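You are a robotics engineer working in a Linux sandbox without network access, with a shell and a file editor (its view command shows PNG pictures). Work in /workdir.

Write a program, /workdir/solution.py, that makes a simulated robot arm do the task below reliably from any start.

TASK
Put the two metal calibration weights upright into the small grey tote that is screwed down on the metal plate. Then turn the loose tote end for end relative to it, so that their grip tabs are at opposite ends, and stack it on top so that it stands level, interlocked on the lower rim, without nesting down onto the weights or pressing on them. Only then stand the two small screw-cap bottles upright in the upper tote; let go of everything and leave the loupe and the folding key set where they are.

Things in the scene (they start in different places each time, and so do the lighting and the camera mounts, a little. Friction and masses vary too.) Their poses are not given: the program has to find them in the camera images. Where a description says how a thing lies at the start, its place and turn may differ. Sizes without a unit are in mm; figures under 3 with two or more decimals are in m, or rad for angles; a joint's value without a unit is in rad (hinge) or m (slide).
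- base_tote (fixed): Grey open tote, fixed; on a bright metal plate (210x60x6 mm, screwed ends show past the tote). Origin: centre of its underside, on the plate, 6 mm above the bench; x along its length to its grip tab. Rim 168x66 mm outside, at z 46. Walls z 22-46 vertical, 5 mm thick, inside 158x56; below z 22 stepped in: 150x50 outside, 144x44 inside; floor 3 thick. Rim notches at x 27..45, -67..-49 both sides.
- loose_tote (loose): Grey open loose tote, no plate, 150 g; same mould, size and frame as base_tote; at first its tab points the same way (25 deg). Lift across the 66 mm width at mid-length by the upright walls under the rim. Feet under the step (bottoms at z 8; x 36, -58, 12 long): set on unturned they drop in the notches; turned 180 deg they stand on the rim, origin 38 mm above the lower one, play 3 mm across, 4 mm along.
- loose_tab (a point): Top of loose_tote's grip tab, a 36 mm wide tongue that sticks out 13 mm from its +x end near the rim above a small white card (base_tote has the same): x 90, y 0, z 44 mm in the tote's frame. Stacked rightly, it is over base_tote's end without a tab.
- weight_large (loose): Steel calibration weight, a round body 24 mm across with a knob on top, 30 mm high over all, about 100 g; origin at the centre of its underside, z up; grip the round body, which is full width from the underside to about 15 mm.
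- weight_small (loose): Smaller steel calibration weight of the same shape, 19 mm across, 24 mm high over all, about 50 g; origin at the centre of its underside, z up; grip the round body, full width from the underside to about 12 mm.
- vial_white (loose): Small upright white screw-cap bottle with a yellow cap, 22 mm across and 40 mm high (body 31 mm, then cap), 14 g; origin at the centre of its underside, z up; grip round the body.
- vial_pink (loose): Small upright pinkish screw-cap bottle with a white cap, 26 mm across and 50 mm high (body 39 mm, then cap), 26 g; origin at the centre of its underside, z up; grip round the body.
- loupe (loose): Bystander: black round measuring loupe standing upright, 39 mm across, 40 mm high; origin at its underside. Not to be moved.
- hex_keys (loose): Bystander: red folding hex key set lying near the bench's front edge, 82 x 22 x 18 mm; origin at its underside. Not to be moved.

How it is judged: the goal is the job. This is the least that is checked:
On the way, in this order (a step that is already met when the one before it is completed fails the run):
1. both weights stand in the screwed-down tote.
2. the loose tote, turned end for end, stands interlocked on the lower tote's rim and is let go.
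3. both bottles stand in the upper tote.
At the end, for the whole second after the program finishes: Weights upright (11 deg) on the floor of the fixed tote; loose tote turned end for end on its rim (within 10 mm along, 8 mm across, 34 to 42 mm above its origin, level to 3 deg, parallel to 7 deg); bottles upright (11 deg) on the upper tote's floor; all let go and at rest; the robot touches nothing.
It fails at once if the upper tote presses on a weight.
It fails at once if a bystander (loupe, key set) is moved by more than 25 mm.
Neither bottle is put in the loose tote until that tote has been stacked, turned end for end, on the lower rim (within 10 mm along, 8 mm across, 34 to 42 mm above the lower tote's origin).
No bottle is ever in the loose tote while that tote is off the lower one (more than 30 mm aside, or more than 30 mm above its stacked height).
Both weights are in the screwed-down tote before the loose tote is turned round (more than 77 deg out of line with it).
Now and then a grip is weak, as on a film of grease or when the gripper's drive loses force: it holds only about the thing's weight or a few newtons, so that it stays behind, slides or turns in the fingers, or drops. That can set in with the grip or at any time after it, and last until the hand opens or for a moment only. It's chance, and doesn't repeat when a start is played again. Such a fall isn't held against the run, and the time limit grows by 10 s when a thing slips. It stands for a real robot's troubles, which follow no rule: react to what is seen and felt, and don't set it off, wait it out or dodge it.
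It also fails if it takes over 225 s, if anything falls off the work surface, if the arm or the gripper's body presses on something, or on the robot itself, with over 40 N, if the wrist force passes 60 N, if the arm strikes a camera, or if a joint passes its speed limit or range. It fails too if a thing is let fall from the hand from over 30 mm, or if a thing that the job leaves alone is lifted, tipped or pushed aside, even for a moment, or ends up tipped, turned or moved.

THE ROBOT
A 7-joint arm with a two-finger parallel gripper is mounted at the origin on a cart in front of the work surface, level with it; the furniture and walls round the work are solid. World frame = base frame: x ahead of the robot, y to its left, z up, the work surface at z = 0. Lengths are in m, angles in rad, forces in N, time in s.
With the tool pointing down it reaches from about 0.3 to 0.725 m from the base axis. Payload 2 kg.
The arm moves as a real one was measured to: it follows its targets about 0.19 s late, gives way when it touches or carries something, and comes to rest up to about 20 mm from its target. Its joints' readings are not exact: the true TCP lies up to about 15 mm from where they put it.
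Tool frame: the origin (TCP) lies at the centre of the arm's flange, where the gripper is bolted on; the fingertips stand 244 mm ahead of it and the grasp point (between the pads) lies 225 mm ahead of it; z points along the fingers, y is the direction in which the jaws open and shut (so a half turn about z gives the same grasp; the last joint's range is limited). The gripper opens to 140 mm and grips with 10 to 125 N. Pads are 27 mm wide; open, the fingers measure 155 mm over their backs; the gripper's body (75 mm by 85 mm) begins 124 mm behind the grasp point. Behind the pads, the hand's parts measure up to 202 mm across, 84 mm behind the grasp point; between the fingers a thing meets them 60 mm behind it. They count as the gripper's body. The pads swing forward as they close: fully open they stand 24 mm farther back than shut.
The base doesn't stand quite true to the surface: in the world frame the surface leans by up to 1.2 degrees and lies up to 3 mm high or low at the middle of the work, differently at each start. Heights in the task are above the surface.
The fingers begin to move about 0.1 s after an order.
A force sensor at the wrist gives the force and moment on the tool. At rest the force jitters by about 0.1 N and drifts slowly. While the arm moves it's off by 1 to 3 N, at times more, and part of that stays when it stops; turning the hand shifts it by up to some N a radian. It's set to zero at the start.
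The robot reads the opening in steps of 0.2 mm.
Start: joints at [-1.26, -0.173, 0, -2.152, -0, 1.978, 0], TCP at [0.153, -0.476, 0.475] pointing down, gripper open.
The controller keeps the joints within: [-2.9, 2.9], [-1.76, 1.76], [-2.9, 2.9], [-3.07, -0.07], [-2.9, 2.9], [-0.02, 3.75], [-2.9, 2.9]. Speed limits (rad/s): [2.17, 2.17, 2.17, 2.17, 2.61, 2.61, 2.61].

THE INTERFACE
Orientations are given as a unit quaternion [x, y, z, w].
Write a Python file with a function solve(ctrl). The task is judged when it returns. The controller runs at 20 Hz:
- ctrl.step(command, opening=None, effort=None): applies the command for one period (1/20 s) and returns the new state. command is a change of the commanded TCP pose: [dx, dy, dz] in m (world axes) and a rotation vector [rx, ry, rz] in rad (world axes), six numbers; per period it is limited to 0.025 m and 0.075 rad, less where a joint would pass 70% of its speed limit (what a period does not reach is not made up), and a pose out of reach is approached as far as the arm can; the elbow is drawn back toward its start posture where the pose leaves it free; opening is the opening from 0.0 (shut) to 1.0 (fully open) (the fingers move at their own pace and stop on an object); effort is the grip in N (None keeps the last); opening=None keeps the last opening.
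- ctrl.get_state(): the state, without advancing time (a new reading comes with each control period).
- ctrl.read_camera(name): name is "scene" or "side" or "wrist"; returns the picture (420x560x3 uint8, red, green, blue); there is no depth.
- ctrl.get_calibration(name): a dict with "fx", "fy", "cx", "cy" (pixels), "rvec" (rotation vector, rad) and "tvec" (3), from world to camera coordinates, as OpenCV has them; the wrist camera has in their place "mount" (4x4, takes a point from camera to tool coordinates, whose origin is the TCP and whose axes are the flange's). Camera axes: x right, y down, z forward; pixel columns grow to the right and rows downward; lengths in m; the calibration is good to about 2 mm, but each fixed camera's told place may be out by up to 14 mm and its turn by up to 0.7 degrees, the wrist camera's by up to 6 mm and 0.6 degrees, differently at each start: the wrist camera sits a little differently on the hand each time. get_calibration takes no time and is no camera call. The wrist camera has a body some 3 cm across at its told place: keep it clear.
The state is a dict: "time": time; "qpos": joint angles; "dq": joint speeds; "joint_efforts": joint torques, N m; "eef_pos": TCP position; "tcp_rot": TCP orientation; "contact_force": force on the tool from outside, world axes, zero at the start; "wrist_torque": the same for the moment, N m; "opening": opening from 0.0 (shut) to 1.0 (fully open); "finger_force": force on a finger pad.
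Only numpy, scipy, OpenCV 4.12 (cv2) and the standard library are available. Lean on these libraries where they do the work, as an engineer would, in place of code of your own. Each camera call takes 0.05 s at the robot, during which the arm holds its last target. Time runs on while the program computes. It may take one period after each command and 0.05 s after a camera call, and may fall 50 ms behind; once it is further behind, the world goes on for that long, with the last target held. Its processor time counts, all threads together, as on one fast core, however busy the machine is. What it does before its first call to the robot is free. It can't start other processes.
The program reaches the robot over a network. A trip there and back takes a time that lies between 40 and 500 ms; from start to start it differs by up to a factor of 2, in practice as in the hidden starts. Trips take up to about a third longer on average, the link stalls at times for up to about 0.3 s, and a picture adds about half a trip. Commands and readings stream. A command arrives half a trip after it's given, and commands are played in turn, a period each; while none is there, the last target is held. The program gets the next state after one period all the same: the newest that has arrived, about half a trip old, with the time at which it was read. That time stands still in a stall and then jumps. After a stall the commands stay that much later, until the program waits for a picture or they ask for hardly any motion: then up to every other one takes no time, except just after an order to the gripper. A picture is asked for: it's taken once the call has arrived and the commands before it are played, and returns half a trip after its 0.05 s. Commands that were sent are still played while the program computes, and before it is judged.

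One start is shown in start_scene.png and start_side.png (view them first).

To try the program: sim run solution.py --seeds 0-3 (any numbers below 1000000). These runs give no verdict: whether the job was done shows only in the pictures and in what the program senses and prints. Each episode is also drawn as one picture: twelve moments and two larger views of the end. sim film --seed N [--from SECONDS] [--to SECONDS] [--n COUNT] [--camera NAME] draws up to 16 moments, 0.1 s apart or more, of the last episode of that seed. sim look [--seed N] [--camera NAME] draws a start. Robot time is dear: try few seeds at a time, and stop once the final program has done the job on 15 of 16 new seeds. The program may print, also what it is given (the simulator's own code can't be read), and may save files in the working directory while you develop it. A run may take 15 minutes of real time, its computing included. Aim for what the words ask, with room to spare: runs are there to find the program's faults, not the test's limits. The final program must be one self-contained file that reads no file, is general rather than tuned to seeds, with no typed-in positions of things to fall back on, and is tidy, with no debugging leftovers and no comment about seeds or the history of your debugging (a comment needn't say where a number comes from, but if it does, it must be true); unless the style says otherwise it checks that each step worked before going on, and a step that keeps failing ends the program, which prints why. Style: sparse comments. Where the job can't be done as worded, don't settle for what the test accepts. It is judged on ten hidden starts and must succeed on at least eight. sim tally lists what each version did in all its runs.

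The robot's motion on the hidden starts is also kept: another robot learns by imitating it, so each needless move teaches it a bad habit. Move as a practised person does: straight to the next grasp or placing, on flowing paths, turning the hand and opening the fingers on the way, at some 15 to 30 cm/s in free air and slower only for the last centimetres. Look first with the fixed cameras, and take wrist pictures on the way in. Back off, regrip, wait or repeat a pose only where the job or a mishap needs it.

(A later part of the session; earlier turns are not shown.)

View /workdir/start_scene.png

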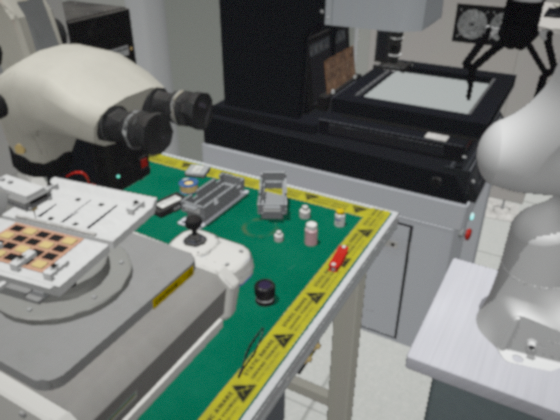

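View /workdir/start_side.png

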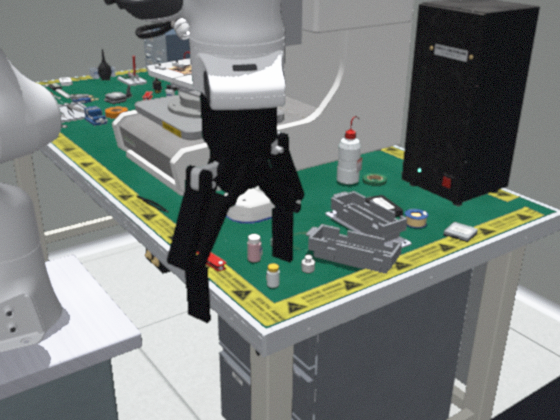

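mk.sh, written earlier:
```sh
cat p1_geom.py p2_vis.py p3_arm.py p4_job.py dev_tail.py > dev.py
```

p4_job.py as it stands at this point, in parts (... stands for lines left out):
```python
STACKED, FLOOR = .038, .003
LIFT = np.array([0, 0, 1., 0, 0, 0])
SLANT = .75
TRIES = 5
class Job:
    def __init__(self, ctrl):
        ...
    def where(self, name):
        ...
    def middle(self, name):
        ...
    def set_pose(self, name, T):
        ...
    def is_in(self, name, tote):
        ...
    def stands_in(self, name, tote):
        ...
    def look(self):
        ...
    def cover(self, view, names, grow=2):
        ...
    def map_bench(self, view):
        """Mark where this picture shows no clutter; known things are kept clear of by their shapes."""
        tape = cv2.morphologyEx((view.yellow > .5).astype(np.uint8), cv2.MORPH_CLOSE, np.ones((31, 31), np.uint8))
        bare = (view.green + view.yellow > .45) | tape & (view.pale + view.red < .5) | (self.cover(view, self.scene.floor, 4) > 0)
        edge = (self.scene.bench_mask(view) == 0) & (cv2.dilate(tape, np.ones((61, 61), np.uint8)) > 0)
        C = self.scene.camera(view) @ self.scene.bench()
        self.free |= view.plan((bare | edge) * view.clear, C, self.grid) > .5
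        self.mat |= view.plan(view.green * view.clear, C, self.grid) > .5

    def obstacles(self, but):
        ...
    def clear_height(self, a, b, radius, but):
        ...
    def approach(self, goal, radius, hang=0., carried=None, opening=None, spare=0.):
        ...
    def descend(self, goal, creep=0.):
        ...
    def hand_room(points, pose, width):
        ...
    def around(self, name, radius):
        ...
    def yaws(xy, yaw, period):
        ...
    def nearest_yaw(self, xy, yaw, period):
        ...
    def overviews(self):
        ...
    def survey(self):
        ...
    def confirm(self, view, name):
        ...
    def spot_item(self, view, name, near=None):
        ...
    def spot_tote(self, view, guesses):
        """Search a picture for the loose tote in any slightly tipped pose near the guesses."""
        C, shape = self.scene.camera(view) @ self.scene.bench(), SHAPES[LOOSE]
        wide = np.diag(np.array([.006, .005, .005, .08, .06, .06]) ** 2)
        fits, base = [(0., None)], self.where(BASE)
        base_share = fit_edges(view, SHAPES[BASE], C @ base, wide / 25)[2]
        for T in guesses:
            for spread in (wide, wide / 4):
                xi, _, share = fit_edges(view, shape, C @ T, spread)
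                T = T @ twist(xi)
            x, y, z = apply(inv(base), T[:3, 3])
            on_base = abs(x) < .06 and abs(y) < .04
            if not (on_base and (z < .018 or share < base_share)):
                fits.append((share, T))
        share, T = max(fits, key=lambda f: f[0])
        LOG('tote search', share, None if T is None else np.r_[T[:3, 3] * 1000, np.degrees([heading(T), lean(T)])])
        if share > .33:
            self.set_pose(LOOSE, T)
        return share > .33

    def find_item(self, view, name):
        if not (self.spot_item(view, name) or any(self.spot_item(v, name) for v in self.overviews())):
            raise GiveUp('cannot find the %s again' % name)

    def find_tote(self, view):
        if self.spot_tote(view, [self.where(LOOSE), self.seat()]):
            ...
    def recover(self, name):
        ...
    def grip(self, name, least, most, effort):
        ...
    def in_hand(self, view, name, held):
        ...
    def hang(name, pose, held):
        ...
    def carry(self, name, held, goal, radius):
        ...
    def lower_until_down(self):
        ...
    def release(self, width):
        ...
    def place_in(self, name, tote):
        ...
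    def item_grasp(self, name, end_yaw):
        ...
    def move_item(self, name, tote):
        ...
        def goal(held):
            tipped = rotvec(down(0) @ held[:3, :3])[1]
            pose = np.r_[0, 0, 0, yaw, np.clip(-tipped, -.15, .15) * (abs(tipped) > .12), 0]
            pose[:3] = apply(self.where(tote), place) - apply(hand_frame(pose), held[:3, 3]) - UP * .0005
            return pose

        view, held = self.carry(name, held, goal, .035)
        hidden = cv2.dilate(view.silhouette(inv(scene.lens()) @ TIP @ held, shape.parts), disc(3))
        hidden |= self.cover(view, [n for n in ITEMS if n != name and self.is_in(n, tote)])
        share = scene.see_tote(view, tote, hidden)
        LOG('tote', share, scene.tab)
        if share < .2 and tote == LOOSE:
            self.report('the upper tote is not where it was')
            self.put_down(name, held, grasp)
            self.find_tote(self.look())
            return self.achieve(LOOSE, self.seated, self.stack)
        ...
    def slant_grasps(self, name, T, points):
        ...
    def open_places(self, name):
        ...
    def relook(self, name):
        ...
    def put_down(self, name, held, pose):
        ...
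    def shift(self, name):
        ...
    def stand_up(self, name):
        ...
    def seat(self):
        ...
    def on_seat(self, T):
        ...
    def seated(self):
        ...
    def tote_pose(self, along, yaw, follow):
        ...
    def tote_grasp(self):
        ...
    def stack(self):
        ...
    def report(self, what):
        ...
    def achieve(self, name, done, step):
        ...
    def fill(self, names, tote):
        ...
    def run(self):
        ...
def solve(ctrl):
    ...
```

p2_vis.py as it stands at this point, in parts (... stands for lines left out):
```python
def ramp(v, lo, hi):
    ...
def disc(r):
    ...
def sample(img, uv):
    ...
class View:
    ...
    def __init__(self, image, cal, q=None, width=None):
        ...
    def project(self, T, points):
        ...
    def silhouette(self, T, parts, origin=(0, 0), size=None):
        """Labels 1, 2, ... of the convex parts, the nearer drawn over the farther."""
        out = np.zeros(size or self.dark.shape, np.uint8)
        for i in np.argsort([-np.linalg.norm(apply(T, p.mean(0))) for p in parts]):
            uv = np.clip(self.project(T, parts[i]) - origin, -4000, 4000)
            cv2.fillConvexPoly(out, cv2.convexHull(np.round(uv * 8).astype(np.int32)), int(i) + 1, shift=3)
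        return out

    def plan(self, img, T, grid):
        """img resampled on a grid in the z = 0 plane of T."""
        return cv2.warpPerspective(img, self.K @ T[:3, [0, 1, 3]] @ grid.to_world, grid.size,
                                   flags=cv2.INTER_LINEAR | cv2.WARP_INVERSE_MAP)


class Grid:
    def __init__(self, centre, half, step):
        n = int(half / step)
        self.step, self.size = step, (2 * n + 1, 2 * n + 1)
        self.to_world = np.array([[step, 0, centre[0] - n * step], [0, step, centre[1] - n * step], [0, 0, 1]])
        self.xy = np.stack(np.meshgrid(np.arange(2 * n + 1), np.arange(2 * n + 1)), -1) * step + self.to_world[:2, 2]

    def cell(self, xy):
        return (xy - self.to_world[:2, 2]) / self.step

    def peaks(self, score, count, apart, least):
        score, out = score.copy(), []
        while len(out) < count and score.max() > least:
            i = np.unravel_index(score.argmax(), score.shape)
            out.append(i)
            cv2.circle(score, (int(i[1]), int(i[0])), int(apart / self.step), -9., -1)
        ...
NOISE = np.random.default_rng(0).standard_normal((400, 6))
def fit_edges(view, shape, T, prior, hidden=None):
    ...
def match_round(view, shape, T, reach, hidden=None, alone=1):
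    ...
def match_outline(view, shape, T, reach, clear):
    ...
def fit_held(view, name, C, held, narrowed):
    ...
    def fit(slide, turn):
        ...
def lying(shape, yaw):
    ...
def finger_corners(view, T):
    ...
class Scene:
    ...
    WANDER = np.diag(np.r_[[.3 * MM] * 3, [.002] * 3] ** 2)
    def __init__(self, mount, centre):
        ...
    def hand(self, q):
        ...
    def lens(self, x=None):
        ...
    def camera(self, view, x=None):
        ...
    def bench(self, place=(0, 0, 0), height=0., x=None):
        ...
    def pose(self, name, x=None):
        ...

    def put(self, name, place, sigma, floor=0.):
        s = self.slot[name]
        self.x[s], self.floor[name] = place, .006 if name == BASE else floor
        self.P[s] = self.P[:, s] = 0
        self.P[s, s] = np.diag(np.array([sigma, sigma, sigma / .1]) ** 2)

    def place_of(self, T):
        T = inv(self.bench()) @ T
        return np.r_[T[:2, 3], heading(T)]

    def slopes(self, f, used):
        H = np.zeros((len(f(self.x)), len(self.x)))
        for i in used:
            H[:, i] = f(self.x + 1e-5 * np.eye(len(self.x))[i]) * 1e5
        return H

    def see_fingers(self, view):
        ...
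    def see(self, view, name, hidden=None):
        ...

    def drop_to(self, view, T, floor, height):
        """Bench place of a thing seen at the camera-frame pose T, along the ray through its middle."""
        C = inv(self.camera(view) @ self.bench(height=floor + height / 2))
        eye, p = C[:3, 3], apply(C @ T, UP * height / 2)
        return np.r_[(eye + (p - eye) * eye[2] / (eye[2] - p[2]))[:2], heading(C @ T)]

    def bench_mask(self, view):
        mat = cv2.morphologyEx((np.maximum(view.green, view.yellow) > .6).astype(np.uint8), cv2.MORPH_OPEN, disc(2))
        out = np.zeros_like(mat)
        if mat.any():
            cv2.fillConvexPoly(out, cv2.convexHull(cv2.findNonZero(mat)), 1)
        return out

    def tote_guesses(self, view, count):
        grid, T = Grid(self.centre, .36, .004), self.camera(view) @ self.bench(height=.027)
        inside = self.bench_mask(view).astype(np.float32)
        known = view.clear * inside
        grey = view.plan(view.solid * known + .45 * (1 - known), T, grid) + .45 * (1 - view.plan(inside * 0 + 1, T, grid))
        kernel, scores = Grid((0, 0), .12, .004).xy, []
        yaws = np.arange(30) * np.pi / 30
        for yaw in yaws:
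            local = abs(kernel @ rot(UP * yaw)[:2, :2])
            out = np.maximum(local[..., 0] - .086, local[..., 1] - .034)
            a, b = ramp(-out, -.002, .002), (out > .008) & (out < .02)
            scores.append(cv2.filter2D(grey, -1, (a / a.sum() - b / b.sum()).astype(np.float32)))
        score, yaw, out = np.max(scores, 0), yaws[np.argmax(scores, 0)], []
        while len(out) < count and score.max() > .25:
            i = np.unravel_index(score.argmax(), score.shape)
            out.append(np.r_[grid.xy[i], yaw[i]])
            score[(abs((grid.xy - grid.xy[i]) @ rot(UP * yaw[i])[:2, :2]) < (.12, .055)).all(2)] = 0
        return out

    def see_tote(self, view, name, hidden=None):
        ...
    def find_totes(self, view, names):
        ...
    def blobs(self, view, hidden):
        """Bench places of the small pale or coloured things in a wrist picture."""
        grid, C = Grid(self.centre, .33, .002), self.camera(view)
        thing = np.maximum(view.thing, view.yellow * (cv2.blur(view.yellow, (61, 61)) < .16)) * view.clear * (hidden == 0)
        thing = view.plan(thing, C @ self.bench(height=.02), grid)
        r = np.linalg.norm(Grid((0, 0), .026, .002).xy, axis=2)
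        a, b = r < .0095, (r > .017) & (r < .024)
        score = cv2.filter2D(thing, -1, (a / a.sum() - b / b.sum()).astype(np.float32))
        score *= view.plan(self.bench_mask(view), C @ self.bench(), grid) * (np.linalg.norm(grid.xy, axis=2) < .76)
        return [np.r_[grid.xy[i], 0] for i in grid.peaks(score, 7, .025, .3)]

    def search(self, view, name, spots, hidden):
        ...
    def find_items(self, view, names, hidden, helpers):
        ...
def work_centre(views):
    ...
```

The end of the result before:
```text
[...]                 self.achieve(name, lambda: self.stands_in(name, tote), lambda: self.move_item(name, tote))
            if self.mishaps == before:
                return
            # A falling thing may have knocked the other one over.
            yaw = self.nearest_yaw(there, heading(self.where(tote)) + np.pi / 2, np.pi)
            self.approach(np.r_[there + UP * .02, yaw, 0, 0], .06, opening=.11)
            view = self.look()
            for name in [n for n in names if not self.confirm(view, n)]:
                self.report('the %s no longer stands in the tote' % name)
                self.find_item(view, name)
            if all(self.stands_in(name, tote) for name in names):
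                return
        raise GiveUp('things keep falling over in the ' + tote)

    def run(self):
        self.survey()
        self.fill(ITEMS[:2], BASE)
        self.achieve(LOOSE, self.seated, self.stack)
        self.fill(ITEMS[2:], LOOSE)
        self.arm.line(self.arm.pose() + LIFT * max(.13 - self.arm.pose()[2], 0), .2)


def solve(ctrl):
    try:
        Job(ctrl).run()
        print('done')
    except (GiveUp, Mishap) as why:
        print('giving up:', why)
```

```bash
cd /workdir; sed -n 95,185p p2_vis.py; sim tally | tail -30; python3 -c "
import pickle
d=pickle.load(open('data/r-0.44790.pkl','rb'))
print('\n'.join(d[3]))"; cat show.py tv.py
```

```text
        along = view.project(Tx, points + tangents * MM) - uv
        normal = along[:, ::-1] * (1, -1) / (np.linalg.norm(along, axis=1)[:, None] + 1e-9)
        J = np.stack([((view.project(Tx @ twist(e), points) - uv) * normal).sum(1) for e in np.eye(6) * 1e-5], 1) * 1e5
        open_ = sample(clear, uv)[0] > .9
        if open_.sum() < 12:
            return np.zeros(6), prior, 0.
        uv, normal, J = uv[open_], normal[open_], J[open_]
        reach = int(np.clip(3 * np.sqrt(((J @ prior) * J).sum(1).max()), 3, 24)) + 2 if stage == 0 else 4
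        offsets = np.arange(-reach, reach + .1, .5)
        line = uv[:, None] + normal[:, None] * offsets[:, None]
        rgb = sample(view.rgb, line)
        step = np.zeros(line.shape[:2])
        step[:, 1:-1] = np.linalg.norm(rgb[:, 2:] - rgb[:, :-2], axis=2)
        crest = np.zeros(step.shape, bool)
        crest[:, 2:-2] = (step[:, 2:-2] >= step[:, 1:-3]) & (step[:, 2:-2] > step[:, 3:-1])
        strength = crest * ramp(step / (rgb.mean(2) + 40), .025, .14) * sample(usable, line)
        rows = np.arange(len(uv))
        if stage == 0:
            outline = view.silhouette(Tx, shape.parts).clip(0, 1).astype(np.float32)
            outward = np.round(sample(outline, uv - 2 * normal) - sample(outline, uv + 2 * normal))[0]
            solid = np.cumsum((sample(np.maximum(view.solid, view.orange), line) - .5) * sample(clear, line), 1)
            region = outward[:, None] * solid / 12
            mean, spread = np.zeros(6), prior
            for blur in (2., 1.5, 1., .7, .7):
                shift = np.arange(-12, 13)
                padded = np.pad(strength, ((0, 0), (12, 12)))
                table = np.max([padded[:, 12 + k:12 + k + len(offsets)] * np.exp(-(k * .5 / blur) ** 2 / 2)
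                                for k in shift[abs(shift) <= 5 * blur]], 0) + region
                tries = mean + NOISE @ np.linalg.cholesky(spread).T * 1.3
                index = np.clip(np.round((tries @ J.T + reach) * 2).astype(int), 0, len(offsets) - 1)
                score = table[rows, index].mean(1) - .003 * ((tries @ info) * tries).sum(1)
                best = tries[np.argsort(-score)[:16]]
                mean, spread = best.mean(0), np.cov(best.T) + .05 * spread
            xi = mean
            points, tangents = shape.edges(inv(T @ twist(xi))[:3, 3])
            continue
        k = np.clip((strength * np.exp(-(offsets / (2.2 - .4 * stage)) ** 2 / 2)).argmax(1), 1, len(offsets) - 2)
        a, b, c = step[rows, k - 1], step[rows, k], step[rows, k + 1]
        error = offsets[k] + .5 * np.clip(.5 * (a - c) / np.minimum(a - 2 * b + c, -1e-6), -.5, .5)
        delta = np.zeros(6)
        for _ in range(4):
            w = strength[rows, k] / (1 + ((error - J @ delta) / .7) ** 2) ** 2
            cov = np.linalg.inv((J.T * w) @ J + info)
            delta = cov @ (J.T @ (w * error) - info @ xi)
        xi = xi + delta
    return xi, cov, w.sum() / max(len(w), .3 * len(points))


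def match_round(view, shape, T, reach, hidden=None, alone=1):
    """Slide a round thing's coloured silhouette up to reach pixels. Returns the moved pose and its score."""
    uv = view.project(T, np.concatenate(shape.parts))
    if not (abs(uv - (280, 210)) < 400).all():
        return T, -1.
    margin = max(int(.003 * view.K[0, 0] / T[2, 3]), 2)
    corner = np.floor(uv.min(0)).astype(int) - margin - 2
    size = np.ceil(uv.max(0)).astype(int) + margin + 3 - corner
    labels = view.silhouette(T, shape.parts, corner, tuple(size[::-1]))
    inside = (labels > 0).astype(np.uint8)
    ring = cv2.dilate(inside, disc(margin + 1)) - cv2.dilate(inside, disc(1))
    shift = np.array([[1., 0, reach - corner[0]], [0, 1., reach - corner[1]]])
    crop = lambda img: cv2.warpAffine(img, shift, tuple(size + 2 * reach))
    clear = crop(view.clear if hidden is None else view.clear * (hidden == 0))
    total = lambda img, mask: cv2.matchTemplate(img * clear, mask.astype(np.float32), cv2.TM_CCORR)
    pale, pink, yellow = crop(view.pale), crop(view.pink), crop(view.yellow)
    classes = {'pale': pale * (1 - .7 * pink), 'pink': np.maximum(pink, .6 * pale),
               'yellow': np.maximum(.6 * yellow, crop(view.orange))}
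    score = sum(total(classes[c], labels == i + 1) for i, c in enumerate(shape.colours))
    score = score / np.maximum(total(clear, inside), .5 * inside.sum())
    score -= alone * (total(np.maximum(pale, pink), ring) + .1 * ring.sum()) / (total(clear, ring) + .2 * ring.sum())
    v, u = np.unravel_index(score.argmax(), score.shape)
    return frame(np.array([u - reach, v - reach, 0]) * T[2, 3] / view.K[0, 0]) @ T, float(score[v, u])


def match_outline(view, shape, T, reach, clear):
    """Like match_round, but by standing out from the surroundings all round, so that it works inside a tote too."""
    hull = cv2.convexHull(view.project(T, np.concatenate(shape.parts)).astype(np.float32))[:, 0]
    hull = np.r_[hull, hull[:1]]
    run = np.r_[0, np.cumsum(np.linalg.norm(np.diff(hull, axis=0), axis=1))]
    rim = np.stack([np.interp(np.arange(36) * run[-1] / 36, run, c) for c in hull.T], 1)
    out = (rim - rim.mean(0)) / np.linalg.norm(rim - rim.mean(0), axis=1)[:, None]
    shifts = Grid((0, 0), reach, max(reach / 9, 1.5)).xy.reshape(-1, 2)
    inner, outer = (shifts[:, None] + rim + out * d for d in (-2.5, 2.5))
    rise = np.log((sample(view.rgb, inner) + 10) / (sample(view.rgb, outer) + 10))[..., ::2].max(2)
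    contrast = sample(view.thing, inner) - sample(view.thing, outer)
    seen = sample(clear, inner) * sample(clear, outer)
    score = (np.clip(np.where(contrast > .3, np.maximum(rise / .3, contrast), rise / .3), -.5, 1) * seen).sum(1) / np.maximum(seen.sum(1), 24)
    return frame(np.r_[shifts[score.argmax()], 0] * T[2, 3] / view.K[0, 0]) @ T, score.max()


def fit_held(view, name, C, held, narrowed):
    """Pose in the hand of a thing that may have slid or turned between the pads; narrowed if the jaws have closed in."""
version 1, probe.py: 2 runs, on seeds 0-1; peak wrist force 0 N, highest fall 0 mm, largest shift of a thing to be left alone 0 mm
version 2, ex1.py: 2 runs, on seeds 0-1; peak wrist force 2 N, highest fall 0 mm, largest shift of a thing to be left alone 0 mm
version 3, ex2.py: 2 runs, on seeds 2-3; peak wrist force 1 N, highest fall 0 mm, largest shift of a thing to be left alone 0 mm
version 4, ex3.py: 12 runs, on seeds 4-15; peak wrist force 2 N, highest fall 0 mm, largest shift of a thing to be left alone 0 mm
version 5, dev.py: 2 runs, on seeds 0-1; peak wrist force 13 N, highest fall 0 mm, largest shift of a thing to be left alone 0 mm
version 6, dev.py: 4 runs, on seeds 2-5; peak wrist force 6 N, highest fall 4 mm, largest shift of a thing to be left alone 0 mm
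version 7, dev.py: 2 runs, on seeds 0-1; peak wrist force 35 N, highest fall 27 mm, largest shift of a thing to be left alone 0 mm
version 8, dev.py: 3 runs, on seeds 2-4; peak wrist force 15 N, highest fall 99 mm, largest shift of a thing to be left alone 0 mm
version 9, dev.py: 2 runs, on seeds 0,2; peak wrist force 9 N, highest fall 14 mm, largest shift of a thing to be left alone 0 mm
The program as it stands hasn't run.
4.9 [2] room 5.50
7.2 [3] confirm small weight 1.01 [ 1.9 -0.6 -0.2]
8.8 [3] grip small weight 16.42 30.46
11.1 [4] in hand small weight 0.43 [-0.2  0.2 -0.1  0.6  4.5  0. ] 16.42
11.1 [4] tote 0.49 {'base': 0.15, 'loos': 0.11}
13.6 [5] confirm small weight 0.79 [-0.1 -0.1  0.3]
13.6 [5] placed small weight [27.2 -0.7  3. ]
13.6 [5] room 6.00
16.4 [6] confirm large weight 0.90 [-0.1  0.2  0.1]
18.0 [6] grip large weight 21.43 29.62
20.7 [7] in hand large weight 0.50 [ 0.3 -0.1 -0.4 -1.  -0.  -0. ] 21.43
20.7 [7] tote 0.50 {'base': 0.2, 'loos': 0.11}
23.2 [8] confirm large weight 0.70 [ 0.  -0.2  0.2]
23.2 [8] placed large weight [-28.6  -0.3   3. ]
23.3 [8] room 14.09 [  0.  -92.4  80.9  82.    1. ]
26.4 [9] loose 0.58 {'base': 0.2, 'loos': 0.21}
28.2 [9] grip loose tote 64.75 42.93
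30.2 [9] INJECT DROP
32.9 [10] tote search 0.11 [ 649.4 -196.9   13.1   91.6    6.2]
36.4 [11] tote search 0.59 [ 652.6 -147.4   25.5    9.2   20.3]
36.4 [11] room 44.11 [  0.    9.2 -99.1  82.    0.5]
38.8 [12] tote search 0.32 [ 639.2 -149.6   30.9    8.9   20. ]
38.8 [12] loose False {'base': 0.2, 'loos': 0.21}
40.0 [13] tote search 0.30 [ 634.9 -150.1   33.2    8.9   19.6]
43.3 [14] tote search 0.57 [ 653.  -148.1   24.3    9.1   20.2]
43.3 [14] room 44.84 [  0.    9.1 -99.1  82.    0.5]
45.7 [15] tote search 0.31 [ 637.  -149.6   32.2    9.    18.8]
45.7 [15] loose False {'base': 0.2, 'loos': 0.21}
46.8 [16] tote search 0.45 [ 649.9 -147.5   28.2    9.    19.4]
46.8 [16] room 42.12 [  0.    9.  -99.1  82.    1. ]
48.7 [17] tote search 0.32 [ 630.8 -150.1   36.5    8.9   17.5]
48.7 [17] loose False {'base': 0.2, 'loos': 0.21}
49.8 [18] tote search 0.31 [ 631.2 -149.9   33.6    9.    18.2]
53.6 [19] tote search 0.58 [ 653.7 -148.2   27.2    9.1   20.1]
53.6 [19] room 45.15 [  0.    9.1 -99.1  82.    0.5]
55.9 [20] tote search 0.37 [ 646.1 -148.2   29.9    9.    21. ]
55.9 [20] loose True {'base': 0.2, 'loos': 0.21}
57.6 [20] grip loose tote 64.75 41.09
61.6 [21] in hand loose tote 0.39 [-0.8 -0.   0.5  5.   0.2  4.1] 64.75
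64.1 [22] in hand loose tote 0.43 [  4.3   0.1   0.5   2.6 -60.7   3.2] 64.75
64.1 [22] seated [  4.1   1.4   6.9   7.1 -64.1   1.9]
65.9 [23] in hand loose tote 0.44 [ 1.5 -0.1 -0.3 -1.9 47.4  0.4] 64.75
68.2 [24] in hand loose tote 0.44 [ 0.4  0.1 -0.1  0.2 -4.7 -0.5] 64.75
68.2 [24] seated [-0.2 -0.4 -1.5  0.5 -6.   0.5]
69.3 [25] stacked 0.27 [-0.2 -0.4  0.  -0.   0.   0.5]
70.3 [26] tote search 0.46 [ 557.1 -115.5   38.6 -100.3    2.9]
70.3 [26] room 0.16 [   0.  -100.3  -99.1   82.     1. ]
72.2 [27] tote search 0.48 [ 557.1 -115.9   38.  -100.3    3.4]
72.2 [27] loose True {'base': 0.2, 'loos': 0.21}
73.9 [27] grip loose tote 64.75 41.00
75.5 [28] in hand loose tote 0.47 [ 0.  -0.1  0.   0.6  3.5  0.6] 64.75
77.6 [29] in hand loose tote 0.46 [ 0.  -0.   0.1  1.3 -1.1  0.5] 64.75
77.6 [29] seated [ 0.8 -0.5 -1.4  1.3 -4.4  1.7]
78.6 [30] stacked 0.34 [-0.4 -0.7 -0.   0.  -0.   6. ]
78.6 [30] room 6.00
82.3 [31] confirm white bottle 0.97 [-1.3  0.3  0. ]
83.9 [31] grip white bottle 19.84 31.08
86.7 [32] in hand white bottle 0.78 [ -0.1   0.1   1.1   1.2 -11.7  -0. ] 19.84
86.7 [32] tote 0.23 {'base': 0.2, 'loos': 0.21}
89.2 [33] confirm white bottle 0.78 [ 3.  -2.2  0.5]
89.2 [33] placed white bottle [25.8 -1.6  3. ]
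89.2 [33] room 6.00
91.9 [34] confirm pink bottle 1.15 [ 0.3 -0.2  0.1]
93.5 [34] grip pink bottle 24.17 29.64
96.4 [35] in hand pink bottle 0.80 [ 0.3 -0.1 -1.1  5.4 -6.1 -0. ] 24.17
96.4 [35] tote 0.20 {'base': 0.2, 'loos': 0.21}
98.9 [36] confirm pink bottle 0.45 [ 5.7 -3.3 -0.2]
100.3 [37] search pink bottle [np.float64(0.7), np.float64(0.69)] [595.1  70.2  13.   90. ]
103.2 [38] search pink bottle [np.float64(0.8), np.float64(0.91)] [567.7 -84.9  47.    0.2]
105.4 [39] confirm white bottle 0.92 [ 0.7  0.6 -0. ]
105.4 [39] confirm pink bottle 0.43 [1.9 2.  0.2]
105.8 [39] search pink bottle [np.float64(0.7), np.float64(0.71)] [584.1 -79.2  60.   90. ]
108.4 [40] search pink bottle [np.float64(0.73), np.float64(0.91)] [567.9 -84.2  47.    0.2]
from tv import *
import sys
f=glob.glob('data/r*%s*'%sys.argv[1])[0];cal,steps,pics,logs,err,syncs=pickle.load(open(f,'rb'))
ix=[int(a) for a in sys.argv[2:]] or range(3,len(pics));O=[]
for i in ix:
    im=pics[i][1].copy()
    if len(ix)>9: im=im[60:380,100:460].copy()
    cv2.putText(im,str(i),(5,20),0,.7,(255,0,255),2);O.append(im)
n=4 if len(ix)>9 else 3
while len(O)%n:O.append(O[0]*0)
cv2.imwrite('pics/a.png',np.vstack([np.hstack(O[i:i+n]) for i in range(0,len(O),n)])[...,::-1])
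import pickle,glob,time,sys
exec(open('p1_geom.py').read()+open('p2_vis.py').read())
np.set_printoptions(precision=2,suppress=True,linewidth=220)
def draw(im,sc,v,names,f=1):
    im=cv2.resize(im,None,fx=f,fy=f,interpolation=cv2.INTER_CUBIC)
    for n,c in zip(SHAPES,[(255,0,0),(0,255,255),(255,0,0),(0,0,255),(255,128,0),(255,0,255)]):
        if n not in names: continue
        T=sc.camera(v)@sc.pose(n)
        for u in v.project(T,SHAPES[n].edges(inv(T)[:3,3])[0]): cv2.circle(im,tuple(np.round((u+.5)*f-.5).astype(int).clip(-999,9999)),f//2,c,-1)
    return im
def mk(cal,p): return View(p[1],cal[p[0]],*((p[3]['qpos'],p[3]['opening']*.14) if p[0]=='wrist' else ()))
def start(f):
    cal,log,pics=pickle.load(open(f,'rb'))
    t=time.process_time();H=[mk(cal,p) for p in pics[:2]];v=mk(cal,pics[2]);sc=Scene(cal['wrist']['mount'],np.array([.52,-.1]))
    sc.see_fingers(v);t1=time.process_time();a=sc.find_totes(v,TOTES);t2=time.process_time();sc.find_items(v,ITEMS,H);b=[n for n in ITEMS if n in sc.floor]
    print(f,len(a),len(b),'t',np.diff([t,t1,t2,time.process_time()]),'mount',sc.x[7:13]*1000,np.array([sc.see(v,n,update=False) for n in a+b]),a,np.array(list(sc.tab.values())))
    return cal,pics,sc,v,a+b
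if __name__=='__main__':
  O=[]
  for f in sorted(glob.glob('data/e_*'))+sorted(glob.glob('data/s_*')):
    cal,pics,sc,v,names=start(f);O.append(draw(pics[2][1],sc,v,names,2)[:,200:1100])
  cv2.imwrite('pics/a.png',cv2.resize(np.vstack([np.hstack(O[i:i+4]) for i in range(0,16,4)]),None,fx=.55,fy=.55,interpolation=cv2.INTER_AREA)[...,::-1])
```

```bash
cd /workdir; python3 show.py 44790 9 11 12 20 21 24
```

View /workdir/pics/a.png

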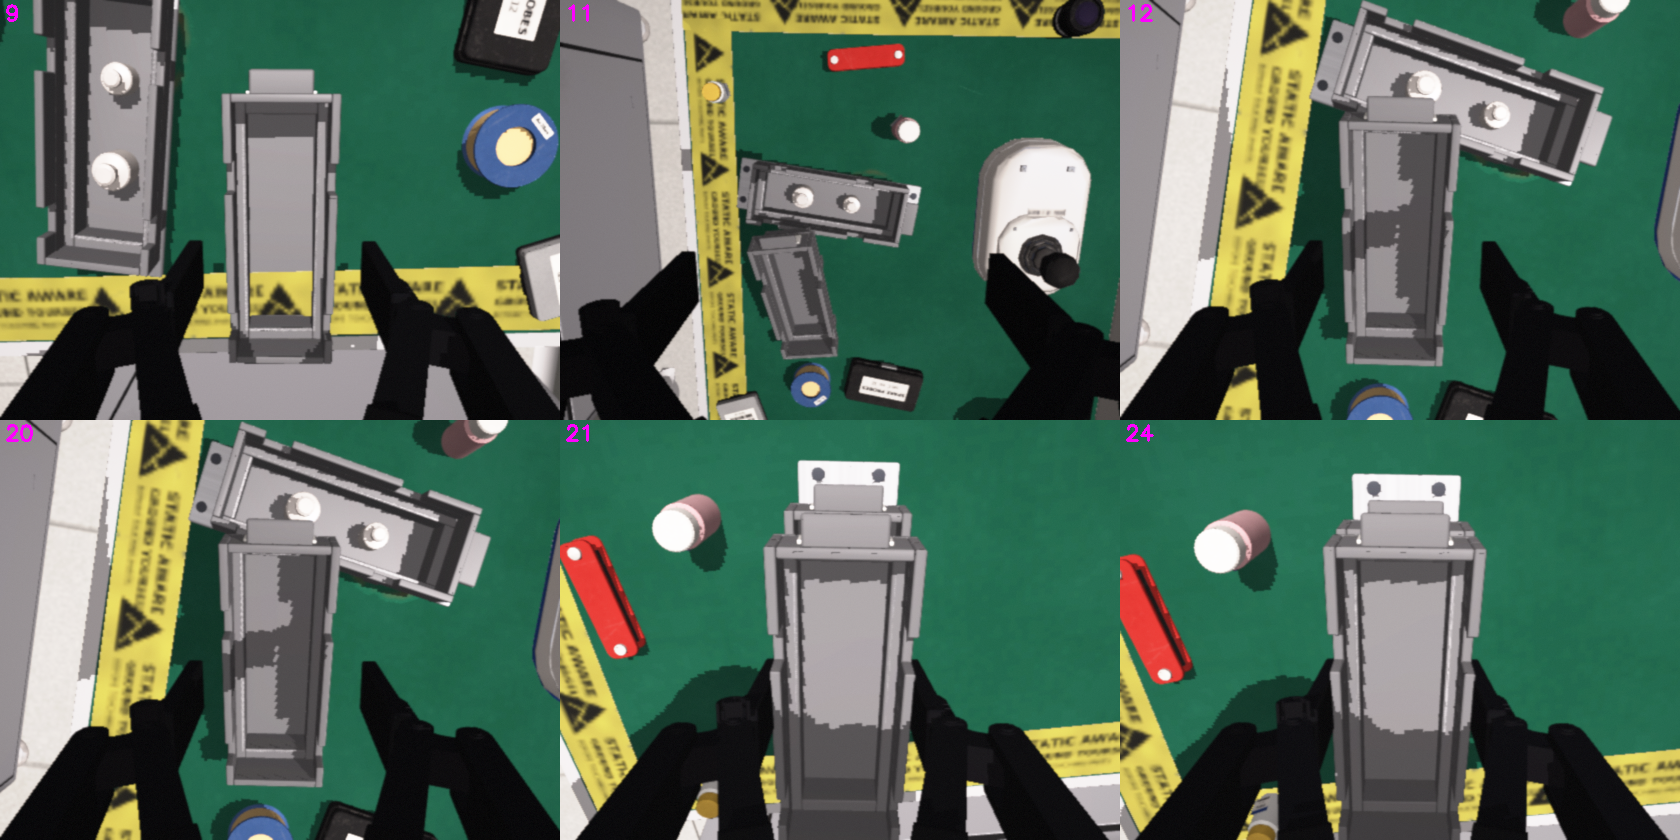

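```bash
cd /workdir; export OMP_NUM_THREADS=1 OPENBLAS_NUM_THREADS=1; cat > tf.py <<'E'
from tv import *
cal,steps,pics,logs,err,syncs=pickle.load(open('data/r-0.44790.pkl','rb'))
def sc_at(i):
    sc=Scene(cal['wrist']['mount'],pics[i][4][3]);sc.x,sc.P,sc.floor,_,sc.tab=pics[i][4];return sc
wide = np.diag(np.array([.006, .005, .005, .08, .06, .06]) ** 2)
for i in (11,12,13,14,15,17,20):
    sc=sc_at(i);v=mk(cal,pics[i]);C=sc.camera(v)@sc.bench()
    for p in (.35,):
        T0=frame((.6526,-.1474,.0255),rot(UP*.16)@rot((0,p,0)))
        for T in (T0,T0@HALF_TURN):
            for spread in (wide,wide/4):
                xi,_,s=fit_edges(v,SHAPES[LOOSE],C@T,spread);T=T@twist(xi)
            print(i,round(s,2),T[:3,3]*1000,np.degrees([heading(T),lean(T)]))
for i in (21,22,24,25):
    sc=sc_at(i);v=mk(cal,pics[i]);C=inv(sc.lens())@TIP
    held=inv(frame((0,0,.018-setback(.066)),down(0)))
    for T in (held,held@HALF_TURN):
        print(i,fit_held(v,LOOSE,C,T,False)[0])
for k in ('45565','45294','46101','43124','43988'):
    cal,steps,pics,logs,err,syncs=pickle.load(open(glob.glob('data/r*%s*'%k)[0],'rb'))
    for l in logs:
        if 'in hand loose' in l:
            i=int(l.split('[')[1].split(']')[0]);sc=sc_at(i);v=mk(cal,pics[i]);C=inv(sc.lens())@TIP
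            print(k,l,[round(fit_held(v,LOOSE,C,T,False)[0],2) for T in (held,held@HALF_TURN)])
E
python3 tf.py
```

```text
11 0.59 [ 652.35 -147.33   25.92] [ 9.13 20.4 ]
11 0.68 [ 652.24 -147.34   26.04] [-170.89   20.32]
12 0.31 [ 634.73 -150.32   32.66] [ 8.87 20.3 ]
12 0.57 [ 650.08 -147.89   26.39] [-171.04   20.25]
13 0.31 [ 634.82 -150.11   33.25] [ 8.93 19.5 ]
13 0.56 [ 650.74 -147.56   26.84] [-171.03   20.19]
14 0.56 [ 652.75 -148.03   24.8 ] [ 9.07 20.31]
14 0.65 [ 652.09 -147.89   25.93] [-170.95   20.33]
15 0.31 [ 637.92 -149.43   32.24] [ 9.04 20.97]
15 0.61 [ 650.99 -147.31   27.01] [-170.94   20.69]
17 0.27 [ 642.17 -148.29   31.29] [ 8.95 20.47]
17 0.6 [ 650.75 -146.9    27.97] [-170.98   20.01]
20 0.3 [ 635.42 -149.82   33.49] [ 8.89 20.32]
20 0.59 [ 650.99 -147.33   27.05] [-171.02   20.59]
21 0.42227201645531437
21 0.5325012225497581
22 0.2885733239573555
22 0.5309646553745437
24 0.3534222162086686
24 0.4736785933731231
25 0.3564075346665389
25 0.4841297970869641
45565 42.5 [14] in hand loose tote 0.61 [-0.3  0.1  1.1  1.2  2.8 -0.1] 64.52 [np.float64(0.55), np.float64(0.61)]
45565 44.7 [15] in hand loose tote 0.66 [-0.   0.   0.1  0.7  0.5  0.1] 64.52 [np.float64(0.57), np.float64(0.66)]
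45294 34.0 [10] in hand loose tote 0.35 [ 2.  -0.4  0.7 -7.4  0.5 -0.6] 64.75 [np.float64(0.35), np.float64(0.26)]
45294 36.3 [11] in hand loose tote 0.36 [-0.2 -0.   0.2 -3.5  5.4  0.1] 64.75 [np.float64(0.35), np.float64(0.29)]
46101 70.1 [23] in hand loose tote 0.61 [-0.7  0.2  1.9  7.8 -3.7  2.4] 72.73 [np.float64(0.61), np.float64(0.5)]
43124 32.4 [10] in hand loose tote 0.65 [ 0.7 -0.1  1.2 -3.8  3.2  3. ] 64.75 [np.float64(0.6), np.float64(0.65)]
43124 34.4 [11] in hand loose tote 0.64 [ 0.1 -0.   0.3 -1.  -1.3 -0. ] 64.75 [np.float64(0.59), np.float64(0.65)]
43988 32.7 [10] in hand loose tote 0.38 [-0.7 -0.1  1.  -2.2  4.5  2.4] 64.75 [np.float64(0.3), np.float64(0.38)]
43988 35.1 [11] in hand loose tote 0.42 [-0.1  0.  -0.1  1.   0.   0.1] 64.75 [np.float64(0.31), np.float64(0.42)]
```

```bash
cd /workdir; python3 - <<'E'
s=open('p4_job.py').read()
a=s.index("        fits, base = [(0., None)]");b=s.index("    def find_item(")
s=s[:a]+'''        base = self.where(BASE)
        base_share = fit_edges(view, SHAPES[BASE], C @ base, wide / 25)[2]

        def fit(T):
            for spread in (wide, wide / 4):
                xi, _, share = fit_edges(view, shape, C @ T, spread)
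                T = T @ twist(xi)
            x, y, z = apply(inv(base), T[:3, 3])
            is_base = abs(x) < .06 and abs(y) < .04 and (z < .018 or share < base_share)
            return 0. if is_base else share, T

        best = max(map(fit, guesses), key=lambda f: f[0])
        (share, T), (other, _) = sorted([best, fit(best[1] @ HALF_TURN)], key=lambda f: -f[0])
        LOG('tote search', share, other, np.r_[T[:3, 3] * 1000, np.degrees([heading(T), lean(T)])])
        if share > .33:
            self.set_pose(LOOSE, T)
            self.scene.tab[LOOSE] = share - other
        return share > .33

'''+s[b:]
open('p4_job.py','w').write(s)
E
sh mk.sh; echo '{"-0.44790":{"loose tote":40}}' > faults.json; sim run dev.py --seeds 2
```

```text
seed 2: ran (71.99 s, 2.94 s of it while the program computed)
  peaks (forces smoothed over 0.04 s; joint_speed as a share of its limit): {'wrist_N': 5.93, 'joint_speed': 0.53}
  printed:
    5.0 [2] room 5.50
    7.3 [3] confirm small weight 1.00 [ 2.  -0.5 -0. ]
    8.8 [3] grip small weight 16.42 30.45
    11.1 [4] in hand small weight 0.40 [-0.2  0.2 -0.1  0.4  4.8  0. ] 16.42
    11.2 [4] tote 0.48 {'base': 0.16, 'loos': 0.11}
    13.6 [5] confirm small weight 0.81 [-0.1 -0.1  0.2]
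    13.7 [5] placed small weight [27.2 -0.7  3. ]
    13.7 [5] room 6.00
    16.4 [6] confirm large weight 0.89 [-0.3  0.2  0.1]
    18.1 [6] grip large weight 21.43 29.47
    20.7 [7] in hand large weight 0.44 [ 0.3  0.  -0.3  0.5  4.9 -0. ] 21.43
    20.8 [7] tote 0.50 {'base': 0.19, 'loos': 0.11}
    23.3 [8] confirm large weight 0.68 [-0.  -0.1  0.2]
    23.3 [8] placed large weight [-28.8  -0.4   3. ]
    23.4 [8] room 14.09 [  0.  -92.4  81.   82.    1. ]
    26.7 [9] loose 0.56 {'base': 0.19, 'loos': 0.21}
    28.4 [9] grip loose tote 64.75 42.90
    30.5 [9] INJECT DROP
    31.9 s: the loose tote was lost
    33.2 [10] tote search 0.09 0.08 [ 647.6 -204.2    1.2   89.8    3.2]
    37.0 [11] tote search 0.58 0.52 [ 664.3 -154.5   13.5   14.3   11.3]
    37.0 [11] room 50.41 [  0.   14.3 -99.1  82.    1. ]
    39.5 [12] tote search 0.60 0.49 [ 662.1 -154.4   16.1 -165.7   11.5]
    39.5 [12] loose True {'base': 0.19, 'loos': 0.11}
    39.5 [12] room 48.55 [ 0.  14.3 80.9 82.   1. ]
    40.7 [13] tote search 0.60 0.49 [ 662.3 -154.4   15.9 -165.7   11.4]
    40.7 [13] loose True {'base': 0.19, 'loos': 0.11}
    42.4 [13] grip loose tote 64.75 41.20
    45.5 [14] in hand loose tote 0.56 [ -0.7   0.2   0.9   5.5 -12.    0.4] 64.75
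    47.7 [15] in hand loose tote 0.56 [ 0.2  0.   0.4  3.  -3.5  0.8] 64.75
    47.7 [15] seated [ 0.1 -0.8  0.8  1.3 -5.5  1.4]
    48.7 [16] stacked 0.52 [-0.1 -1.1 -0.   0.   0.   1.1]
    48.7 [16] room 6.00
    52.4 [17] confirm white bottle 0.97 [-1.1  0.4 -0.2]
    54.1 [17] grip white bottle 19.84 30.89
    57.0 [18] in hand white bottle 0.78 [  0.1   0.    0.6   0.4 -15.5  -0. ] 19.84
    57.0 [18] tote 0.53 {'base': 0.19, 'loos': 0.18}
    59.5 [19] confirm white bottle 0.95 [-0.1 -0.1 -0. ]
    59.5 [19] placed white bottle [28.7  1.1  3. ]
    59.5 [19] room 6.00
    62.1 [20] confirm pink bottle 1.16 [ 0.6 -0.2 -0. ]
    63.9 [20] grip pink bottle 24.17 29.23
    66.7 [21] in hand pink bottle 0.66 [ 0.6 -0.1 -1.   3.9 -6.9 -0. ] 24.17
    66.8 [21] tote 0.52 {'base': 0.19, 'loos': 0.25}
    69.2 [22] confirm pink bottle 0.68 [ 0.4 -0.6  0.2]
    69.3 [22] placed pink bottle [-27.3   0.3   3. ]
    done
    arm err rms [1.1 0.9 1.  1.3 3.4 3.2] max [ 3.   2.7  2.5  4.3 13.2  7.2]
    key -0.44790 x [ -2.2   1.3  -1.   -4.1  13.8  -2.2 -16.1  -0.7  -3.7   0.    2.2  -1.7  -6.3   1.6  10.9   8.8]
seed 2 drawn, picture: /workdir/pics/film_32_2.png
1 run
```

View /workdir/pics/film_32_2.png

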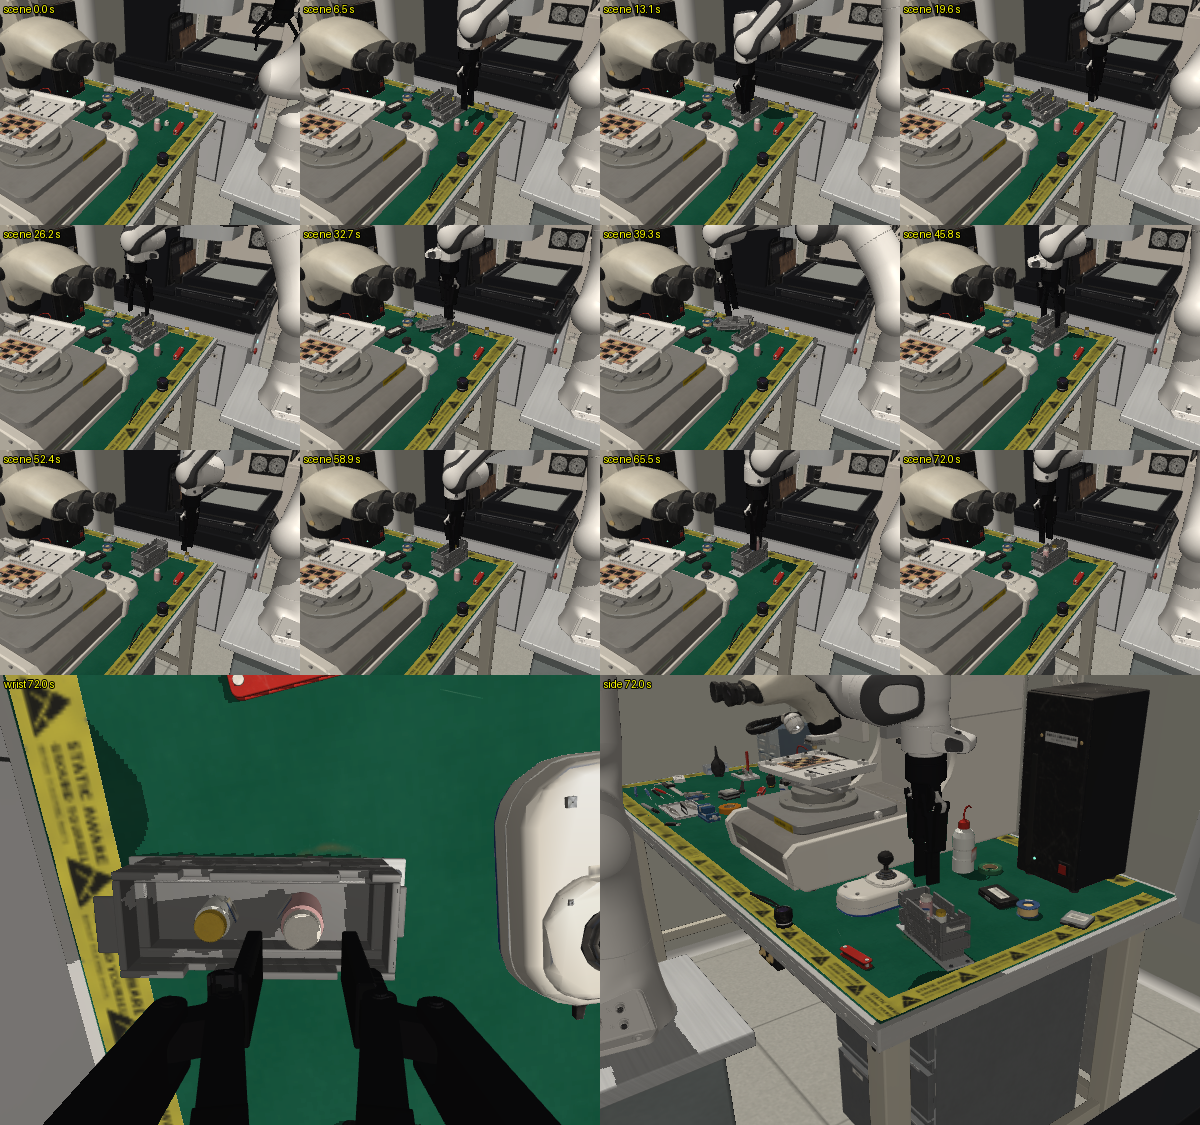

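```bash
cd /workdir; echo '{}' > faults.json; cat > fin.sh <<'E'
cat p1_geom.py p2_vis.py p3_arm.py p4_job.py | grep -v '^ *LOG(' > solution.py
E
sh fin.sh; python3 -m pyflakes solution.py 2>&1 | head; grep -n LOG solution.py; awk 'length>120{print FILENAME":"FNR": "length": "$0}' p[1-4]_*.py | grep -v LOG; python3 - <<'E'
import ast,re
s=open('solution.py').read();t=ast.parse(s)
names=set()
for n in ast.walk(t):
    if isinstance(n,(ast.FunctionDef,ast.ClassDef)): names.add(n.name)
    if isinstance(n,ast.Attribute) and isinstance(n.ctx,ast.Store): names.add(n.attr)
    if isinstance(n,ast.Name) and isinstance(n.ctx,ast.Store): names.add(n.id)
print([n for n in names if len(re.findall(r'\b%s\b'%n,s))<2])
for f in ast.walk(t):
    if isinstance(f,ast.FunctionDef):
        st={n.id for n in ast.walk(f) if isinstance(n,ast.Name) and isinstance(n.ctx,ast.Store)}|{a.arg for a in f.args.args}
        ld={n.id for n in ast.walk(f) if isinstance(n,ast.Name) and isinstance(n.ctx,ast.Load)}
        if st-ld-{'_'}: print(f.name,st-ld)
E
```

```text
p2_vis.py:87: 122:     """Fit a shape's edges near the camera-frame pose T. Returns its twist from T, covariance and share of edges found."""
p2_vis.py:180: 142:     score = (np.clip(np.where(contrast > .3, np.maximum(rise / .3, contrast), rise / .3), -.5, 1) * seen).sum(1) / np.maximum(seen.sum(1), 24)
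p2_vis.py:185: 121:     """Pose in the hand of a thing that may have slid or turned between the pads; narrowed if the jaws have closed in."""
p2_vis.py:240: 128:                 lines.append((normal, normal @ rough + np.median((window @ (offsets[:-1] + .125))[good] / window.sum(1)[good])))
p2_vis.py:333: 122:         grey = view.plan(view.solid * known + .45 * (1 - known), T, grid) + .45 * (1 - view.plan(inside * 0 + 1, T, grid))
p2_vis.py:391: 122:         thing = np.maximum(view.thing, view.yellow * (cv2.blur(view.yellow, (61, 61)) < .16)) * view.clear * (hidden == 0)
p2_vis.py:400: 125:         """Best (score, pose in the bench's frame) of a round thing standing or lying near one of the (x, y, floor) spots."""
p3_arm.py:22: 121:     rise = lambda t: np.where(t < edge, t / 2 - edge * np.sin(np.pi * t / edge) / (2 * np.pi), t - edge / 2) / (1 - edge)
p3_arm.py:37: 132:     CENTRES = np.array([[4, 2, -48], [-3, -29, 4], [28, 39, -67], [-53, 104, 27], [-12, 41, -38], [60, -14, -10], [4, 0, 140]]) * MM
p3_arm.py:79: 127:         move *= ((self.q + move > self.LOW - .15) | (move > 0)).all() and ((self.q + move < self.HIGH + .1) | (move < 0)).all()
p4_job.py:62: 130:         bare = (view.green + view.yellow > .45) | tape & (view.pale + view.red < .5) | (self.cover(view, self.scene.floor, 4) > 0)
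p4_job.py:104: 128:             room = np.min(np.where(gap.max(1) > 0, np.linalg.norm(np.maximum(gap, 0), axis=1), gap[:, :2].max(1)), initial=room)
p4_job.py:170: 125:         found = [scene.search(view, name, [p for p in spots if near is None or np.linalg.norm((p - near)[:2]) < .05], hidden)
p4_job.py:383: 143:         cost = np.linalg.norm(xy - self.middle(name)[:2], axis=1) - 6 * np.minimum(room, .045) + np.linalg.norm(xy - self.scene.centre, axis=1)
p4_job.py:428: 154:                     yaw = self.nearest_yaw(xy, grasp[3] + laid - axis, np.pi if len(self.yaws(xy, grasp[3] + laid - axis, 2 * np.pi)) == 0 else 2 * np.pi)
p4_job.py:436: 124:         self.approach(np.r_[self.middle(name)[:2], .04, self.nearest_yaw(self.middle(name), 0, .1), 0, 0], .05, opening=.06)
p4_job.py:488: 126:                 if self.arm.reaches(pose + LIFT * .05) and self.arm.reaches(hand_pose(seat @ inv(T) @ hand_frame(pose), end)):
['place_of', 'cell']
bench_mask {'self'}
```

```bash
cd /workdir; python3 - <<'E'
def edit(f,pairs):
    s=open(f).read()
    for a,b in pairs:
        assert s.count(a)==1,(f,a)
        s=s.replace(a,b)
    open(f,'w').write(s)
edit('p2_vis.py',[
('Fit a shape\'s edges near the camera-frame pose T. Returns its twist from T, covariance and share of edges found.','Fit a shape near the camera-frame pose T. Returns its twist from T, covariance and share of edges found.'),
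('''    score = (np.clip(np.where(contrast > .3, np.maximum(rise / .3, contrast), rise / .3), -.5, 1) * seen).sum(1) / np.maximum(seen.sum(1), 24)
''','''    edge = np.clip(np.where(contrast > .3, np.maximum(rise / .3, contrast), rise / .3), -.5, 1)
    score = (edge * seen).sum(1) / np.maximum(seen.sum(1), 24)
'''),
('Pose in the hand of a thing that may have slid or turned between the pads; narrowed if the jaws have closed in.','Share of edges found and pose in the hand of a thing that may have slid or turned between the pads.'),
('''                lines.append((normal, normal @ rough + np.median((window @ (offsets[:-1] + .125))[good] / window.sum(1)[good])))
''','''                edge = np.median(window[good] @ (offsets[:-1] + .125) / window[good].sum(1))
                lines.append((normal, normal @ rough + edge))
'''),
('''        inside = self.bench_mask(view).astype(np.float32)
        known = view.clear * inside
        grey = view.plan(view.solid * known + .45 * (1 - known), T, grid) + .45 * (1 - view.plan(inside * 0 + 1, T, grid))
''','''        grey = view.plan((view.solid - .45) * view.clear * view.bench_mask(), T, grid) + .45
'''),
('''        thing = np.maximum(view.thing, view.yellow * (cv2.blur(view.yellow, (61, 61)) < .16)) * view.clear * (hidden == 0)
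        thing = view.plan(thing, C''','''        thing = np.maximum(view.thing, view.yellow * (cv2.blur(view.yellow, (61, 61)) < .16))
        thing = view.plan(thing * view.clear * (hidden == 0), C'''),
("Best (score, pose in the bench's frame) of a round thing standing or lying near one of the (x, y, floor) spots.","Best (score, bench-frame pose) of a round thing standing or lying near one of the (x, y, floor) spots."),
('''    def place_of(self, T):
        T = inv(self.bench()) @ T
        return np.r_[T[:2, 3], heading(T)]

''',''),
('''    def cell(self, xy):
        return (xy - self.to_world[:2, 2]) / self.step

''',''),
('''    def bench_mask(self, view):
        mat = cv2.morphologyEx((np.maximum(view.green, view.yellow) > .6).astype(np.uint8), cv2.MORPH_OPEN, disc(2))
        out = np.zeros_like(mat)
        if mat.any():
            cv2.fillConvexPoly(out, cv2.convexHull(cv2.findNonZero(mat)), 1)
        return out

''',''),
('''    def plan(self, img, T, grid):''','''    def bench_mask(self):
        mat = cv2.morphologyEx((np.maximum(self.green, self.yellow) > .6).astype(np.uint8), cv2.MORPH_OPEN, disc(2))
        out = np.zeros_like(mat)
        if mat.any():
            cv2.fillConvexPoly(out, cv2.convexHull(cv2.findNonZero(mat)), 1)
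        return out

    def plan(self, img, T, grid):'''),
('self.bench_mask(view), C','view.bench_mask(), C'),
])
edit('p3_arm.py',[
('''    rise = lambda t: np.where(t < edge, t / 2 - edge * np.sin(np.pi * t / edge) / (2 * np.pi), t - edge / 2) / (1 - edge)
    return np.where(u < .5, rise(u), 1 - rise(1 - u))''','''    t = np.minimum(u, 1 - u)
    rise = np.where(t < edge, t / 2 - edge * np.sin(np.pi * t / edge) / (2 * np.pi), t - edge / 2) / (1 - edge)
    return np.where(u < .5, rise, 1 - rise)'''),
('''[-53, 104, 27], [-12''','''[-53, 104, 27],
                        [-12'''),
('''        move *= ((self.q + move > self.LOW - .15) | (move > 0)).all() and ((self.q + move < self.HIGH + .1) | (move < 0)).all()
''','''        if np.where(move < 0, self.q + move < self.LOW - .15, self.q + move > self.HIGH + .1).any():
            move[:] = 0
'''),
])
edit('p4_job.py',[
('''        bare = (view.green + view.yellow > .45) | tape & (view.pale + view.red < .5) | (self.cover(view, self.scene.floor, 4) > 0)
''','''        known = self.cover(view, self.scene.floor, 4) > 0
        bare = (view.green + view.yellow > .45) | tape & (view.pale + view.red < .5) | known
'''),
('self.scene.bench_mask(view)','view.bench_mask()'),
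('''            room = np.min(np.where(gap.max(1) > 0, np.linalg.norm(np.maximum(gap, 0), axis=1), gap[:, :2].max(1)), initial=room)
''','''            gap = np.where(gap.max(1) > 0, np.linalg.norm(np.maximum(gap, 0), axis=1), gap[:, :2].max(1))
            room = np.min(gap, initial=room)
'''),
('''        found = [scene.search(view, name, [p for p in spots if near is None or np.linalg.norm((p - near)[:2]) < .05], hidden)
''','''        wanted = lambda p: near is None or np.linalg.norm((p - near)[:2]) < .05
        found = [scene.search(view, name, filter(wanted, spots), hidden)
'''),
('''        cost = np.linalg.norm(xy - self.middle(name)[:2], axis=1) - 6 * np.minimum(room, .045) + np.linalg.norm(xy - self.scene.centre, axis=1)
        return xy[np.argsort(cost)][:40]''','''        far = np.linalg.norm(xy - self.middle(name)[:2], axis=1) + np.linalg.norm(xy - self.scene.centre, axis=1)
        return xy[np.argsort(far - 6 * np.minimum(room, .045))][:40]'''),
('''                    yaw = self.nearest_yaw(xy, grasp[3] + laid - axis, np.pi if len(self.yaws(xy, grasp[3] + laid - axis, 2 * np.pi)) == 0 else 2 * np.pi)
''','''                    yaw = grasp[3] + laid - axis
                    yaw = self.nearest_yaw(xy, yaw, 2 * np.pi if len(self.yaws(xy, yaw, 2 * np.pi)) else np.pi)
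'''),
('''        self.approach(np.r_[self.middle(name)[:2], .04, self.nearest_yaw(self.middle(name), 0, .1), 0, 0], .05, opening=.06)
''','''        xy = self.middle(name)[:2]
        self.approach(np.r_[xy, .04, self.nearest_yaw(xy, 0, .1), 0, 0], .05, opening=.06)
'''),
('''                if self.arm.reaches(pose + LIFT * .05) and self.arm.reaches(hand_pose(seat @ inv(T) @ hand_frame(pose), end)):
''','''                stacked = hand_pose(seat @ inv(T) @ hand_frame(pose), end)
                if self.arm.reaches(pose + LIFT * .05) and self.arm.reaches(stacked):
'''),
('''            return self.achieve(LOOSE, self.seated, self.stack)''','''            return self.achieve(LOOSE, self.seated, self.stack)'''),
])
E
sh fin.sh; sh mk.sh; awk 'length>120' solution.py; wc -l solution.py; python3 -c "import solution"; sim run solution.py --seeds 100-103
```

```text
1392 solution.py
seed 100: ran (55.13 s, 1.54 s of it while the program computed)
  peaks (forces smoothed over 0.04 s; joint_speed as a share of its limit): {'wrist_N': 5.18, 'joint_speed': 0.51}
  printed:
    done
seed 101: ran (59.22 s, 1.52 s of it while the program computed)
  peaks (forces smoothed over 0.04 s; joint_speed as a share of its limit): {'wrist_N': 6.33, 'joint_speed': 0.6}
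  printed:
    done
seed 102: ran (57.18 s, 1.55 s of it while the program computed)
  peaks (forces smoothed over 0.04 s; joint_speed as a share of its limit): {'wrist_N': 5.18, 'joint_speed': 0.48}
  printed:
    done
seed 103: ran (56.34 s, 1.49 s of it while the program computed)
  peaks (forces smoothed over 0.04 s; joint_speed as a share of its limit): {'wrist_N': 7.07, 'joint_speed': 0.55}
  printed:
    done
seed 100 drawn, picture: /workdir/pics/film_36_100.png
seed 101 drawn, picture: /workdir/pics/film_36_101.png
seed 102 drawn, picture: /workdir/pics/film_36_102.png
seed 103 drawn, picture: /workdir/pics/film_36_103.png
4 run
```

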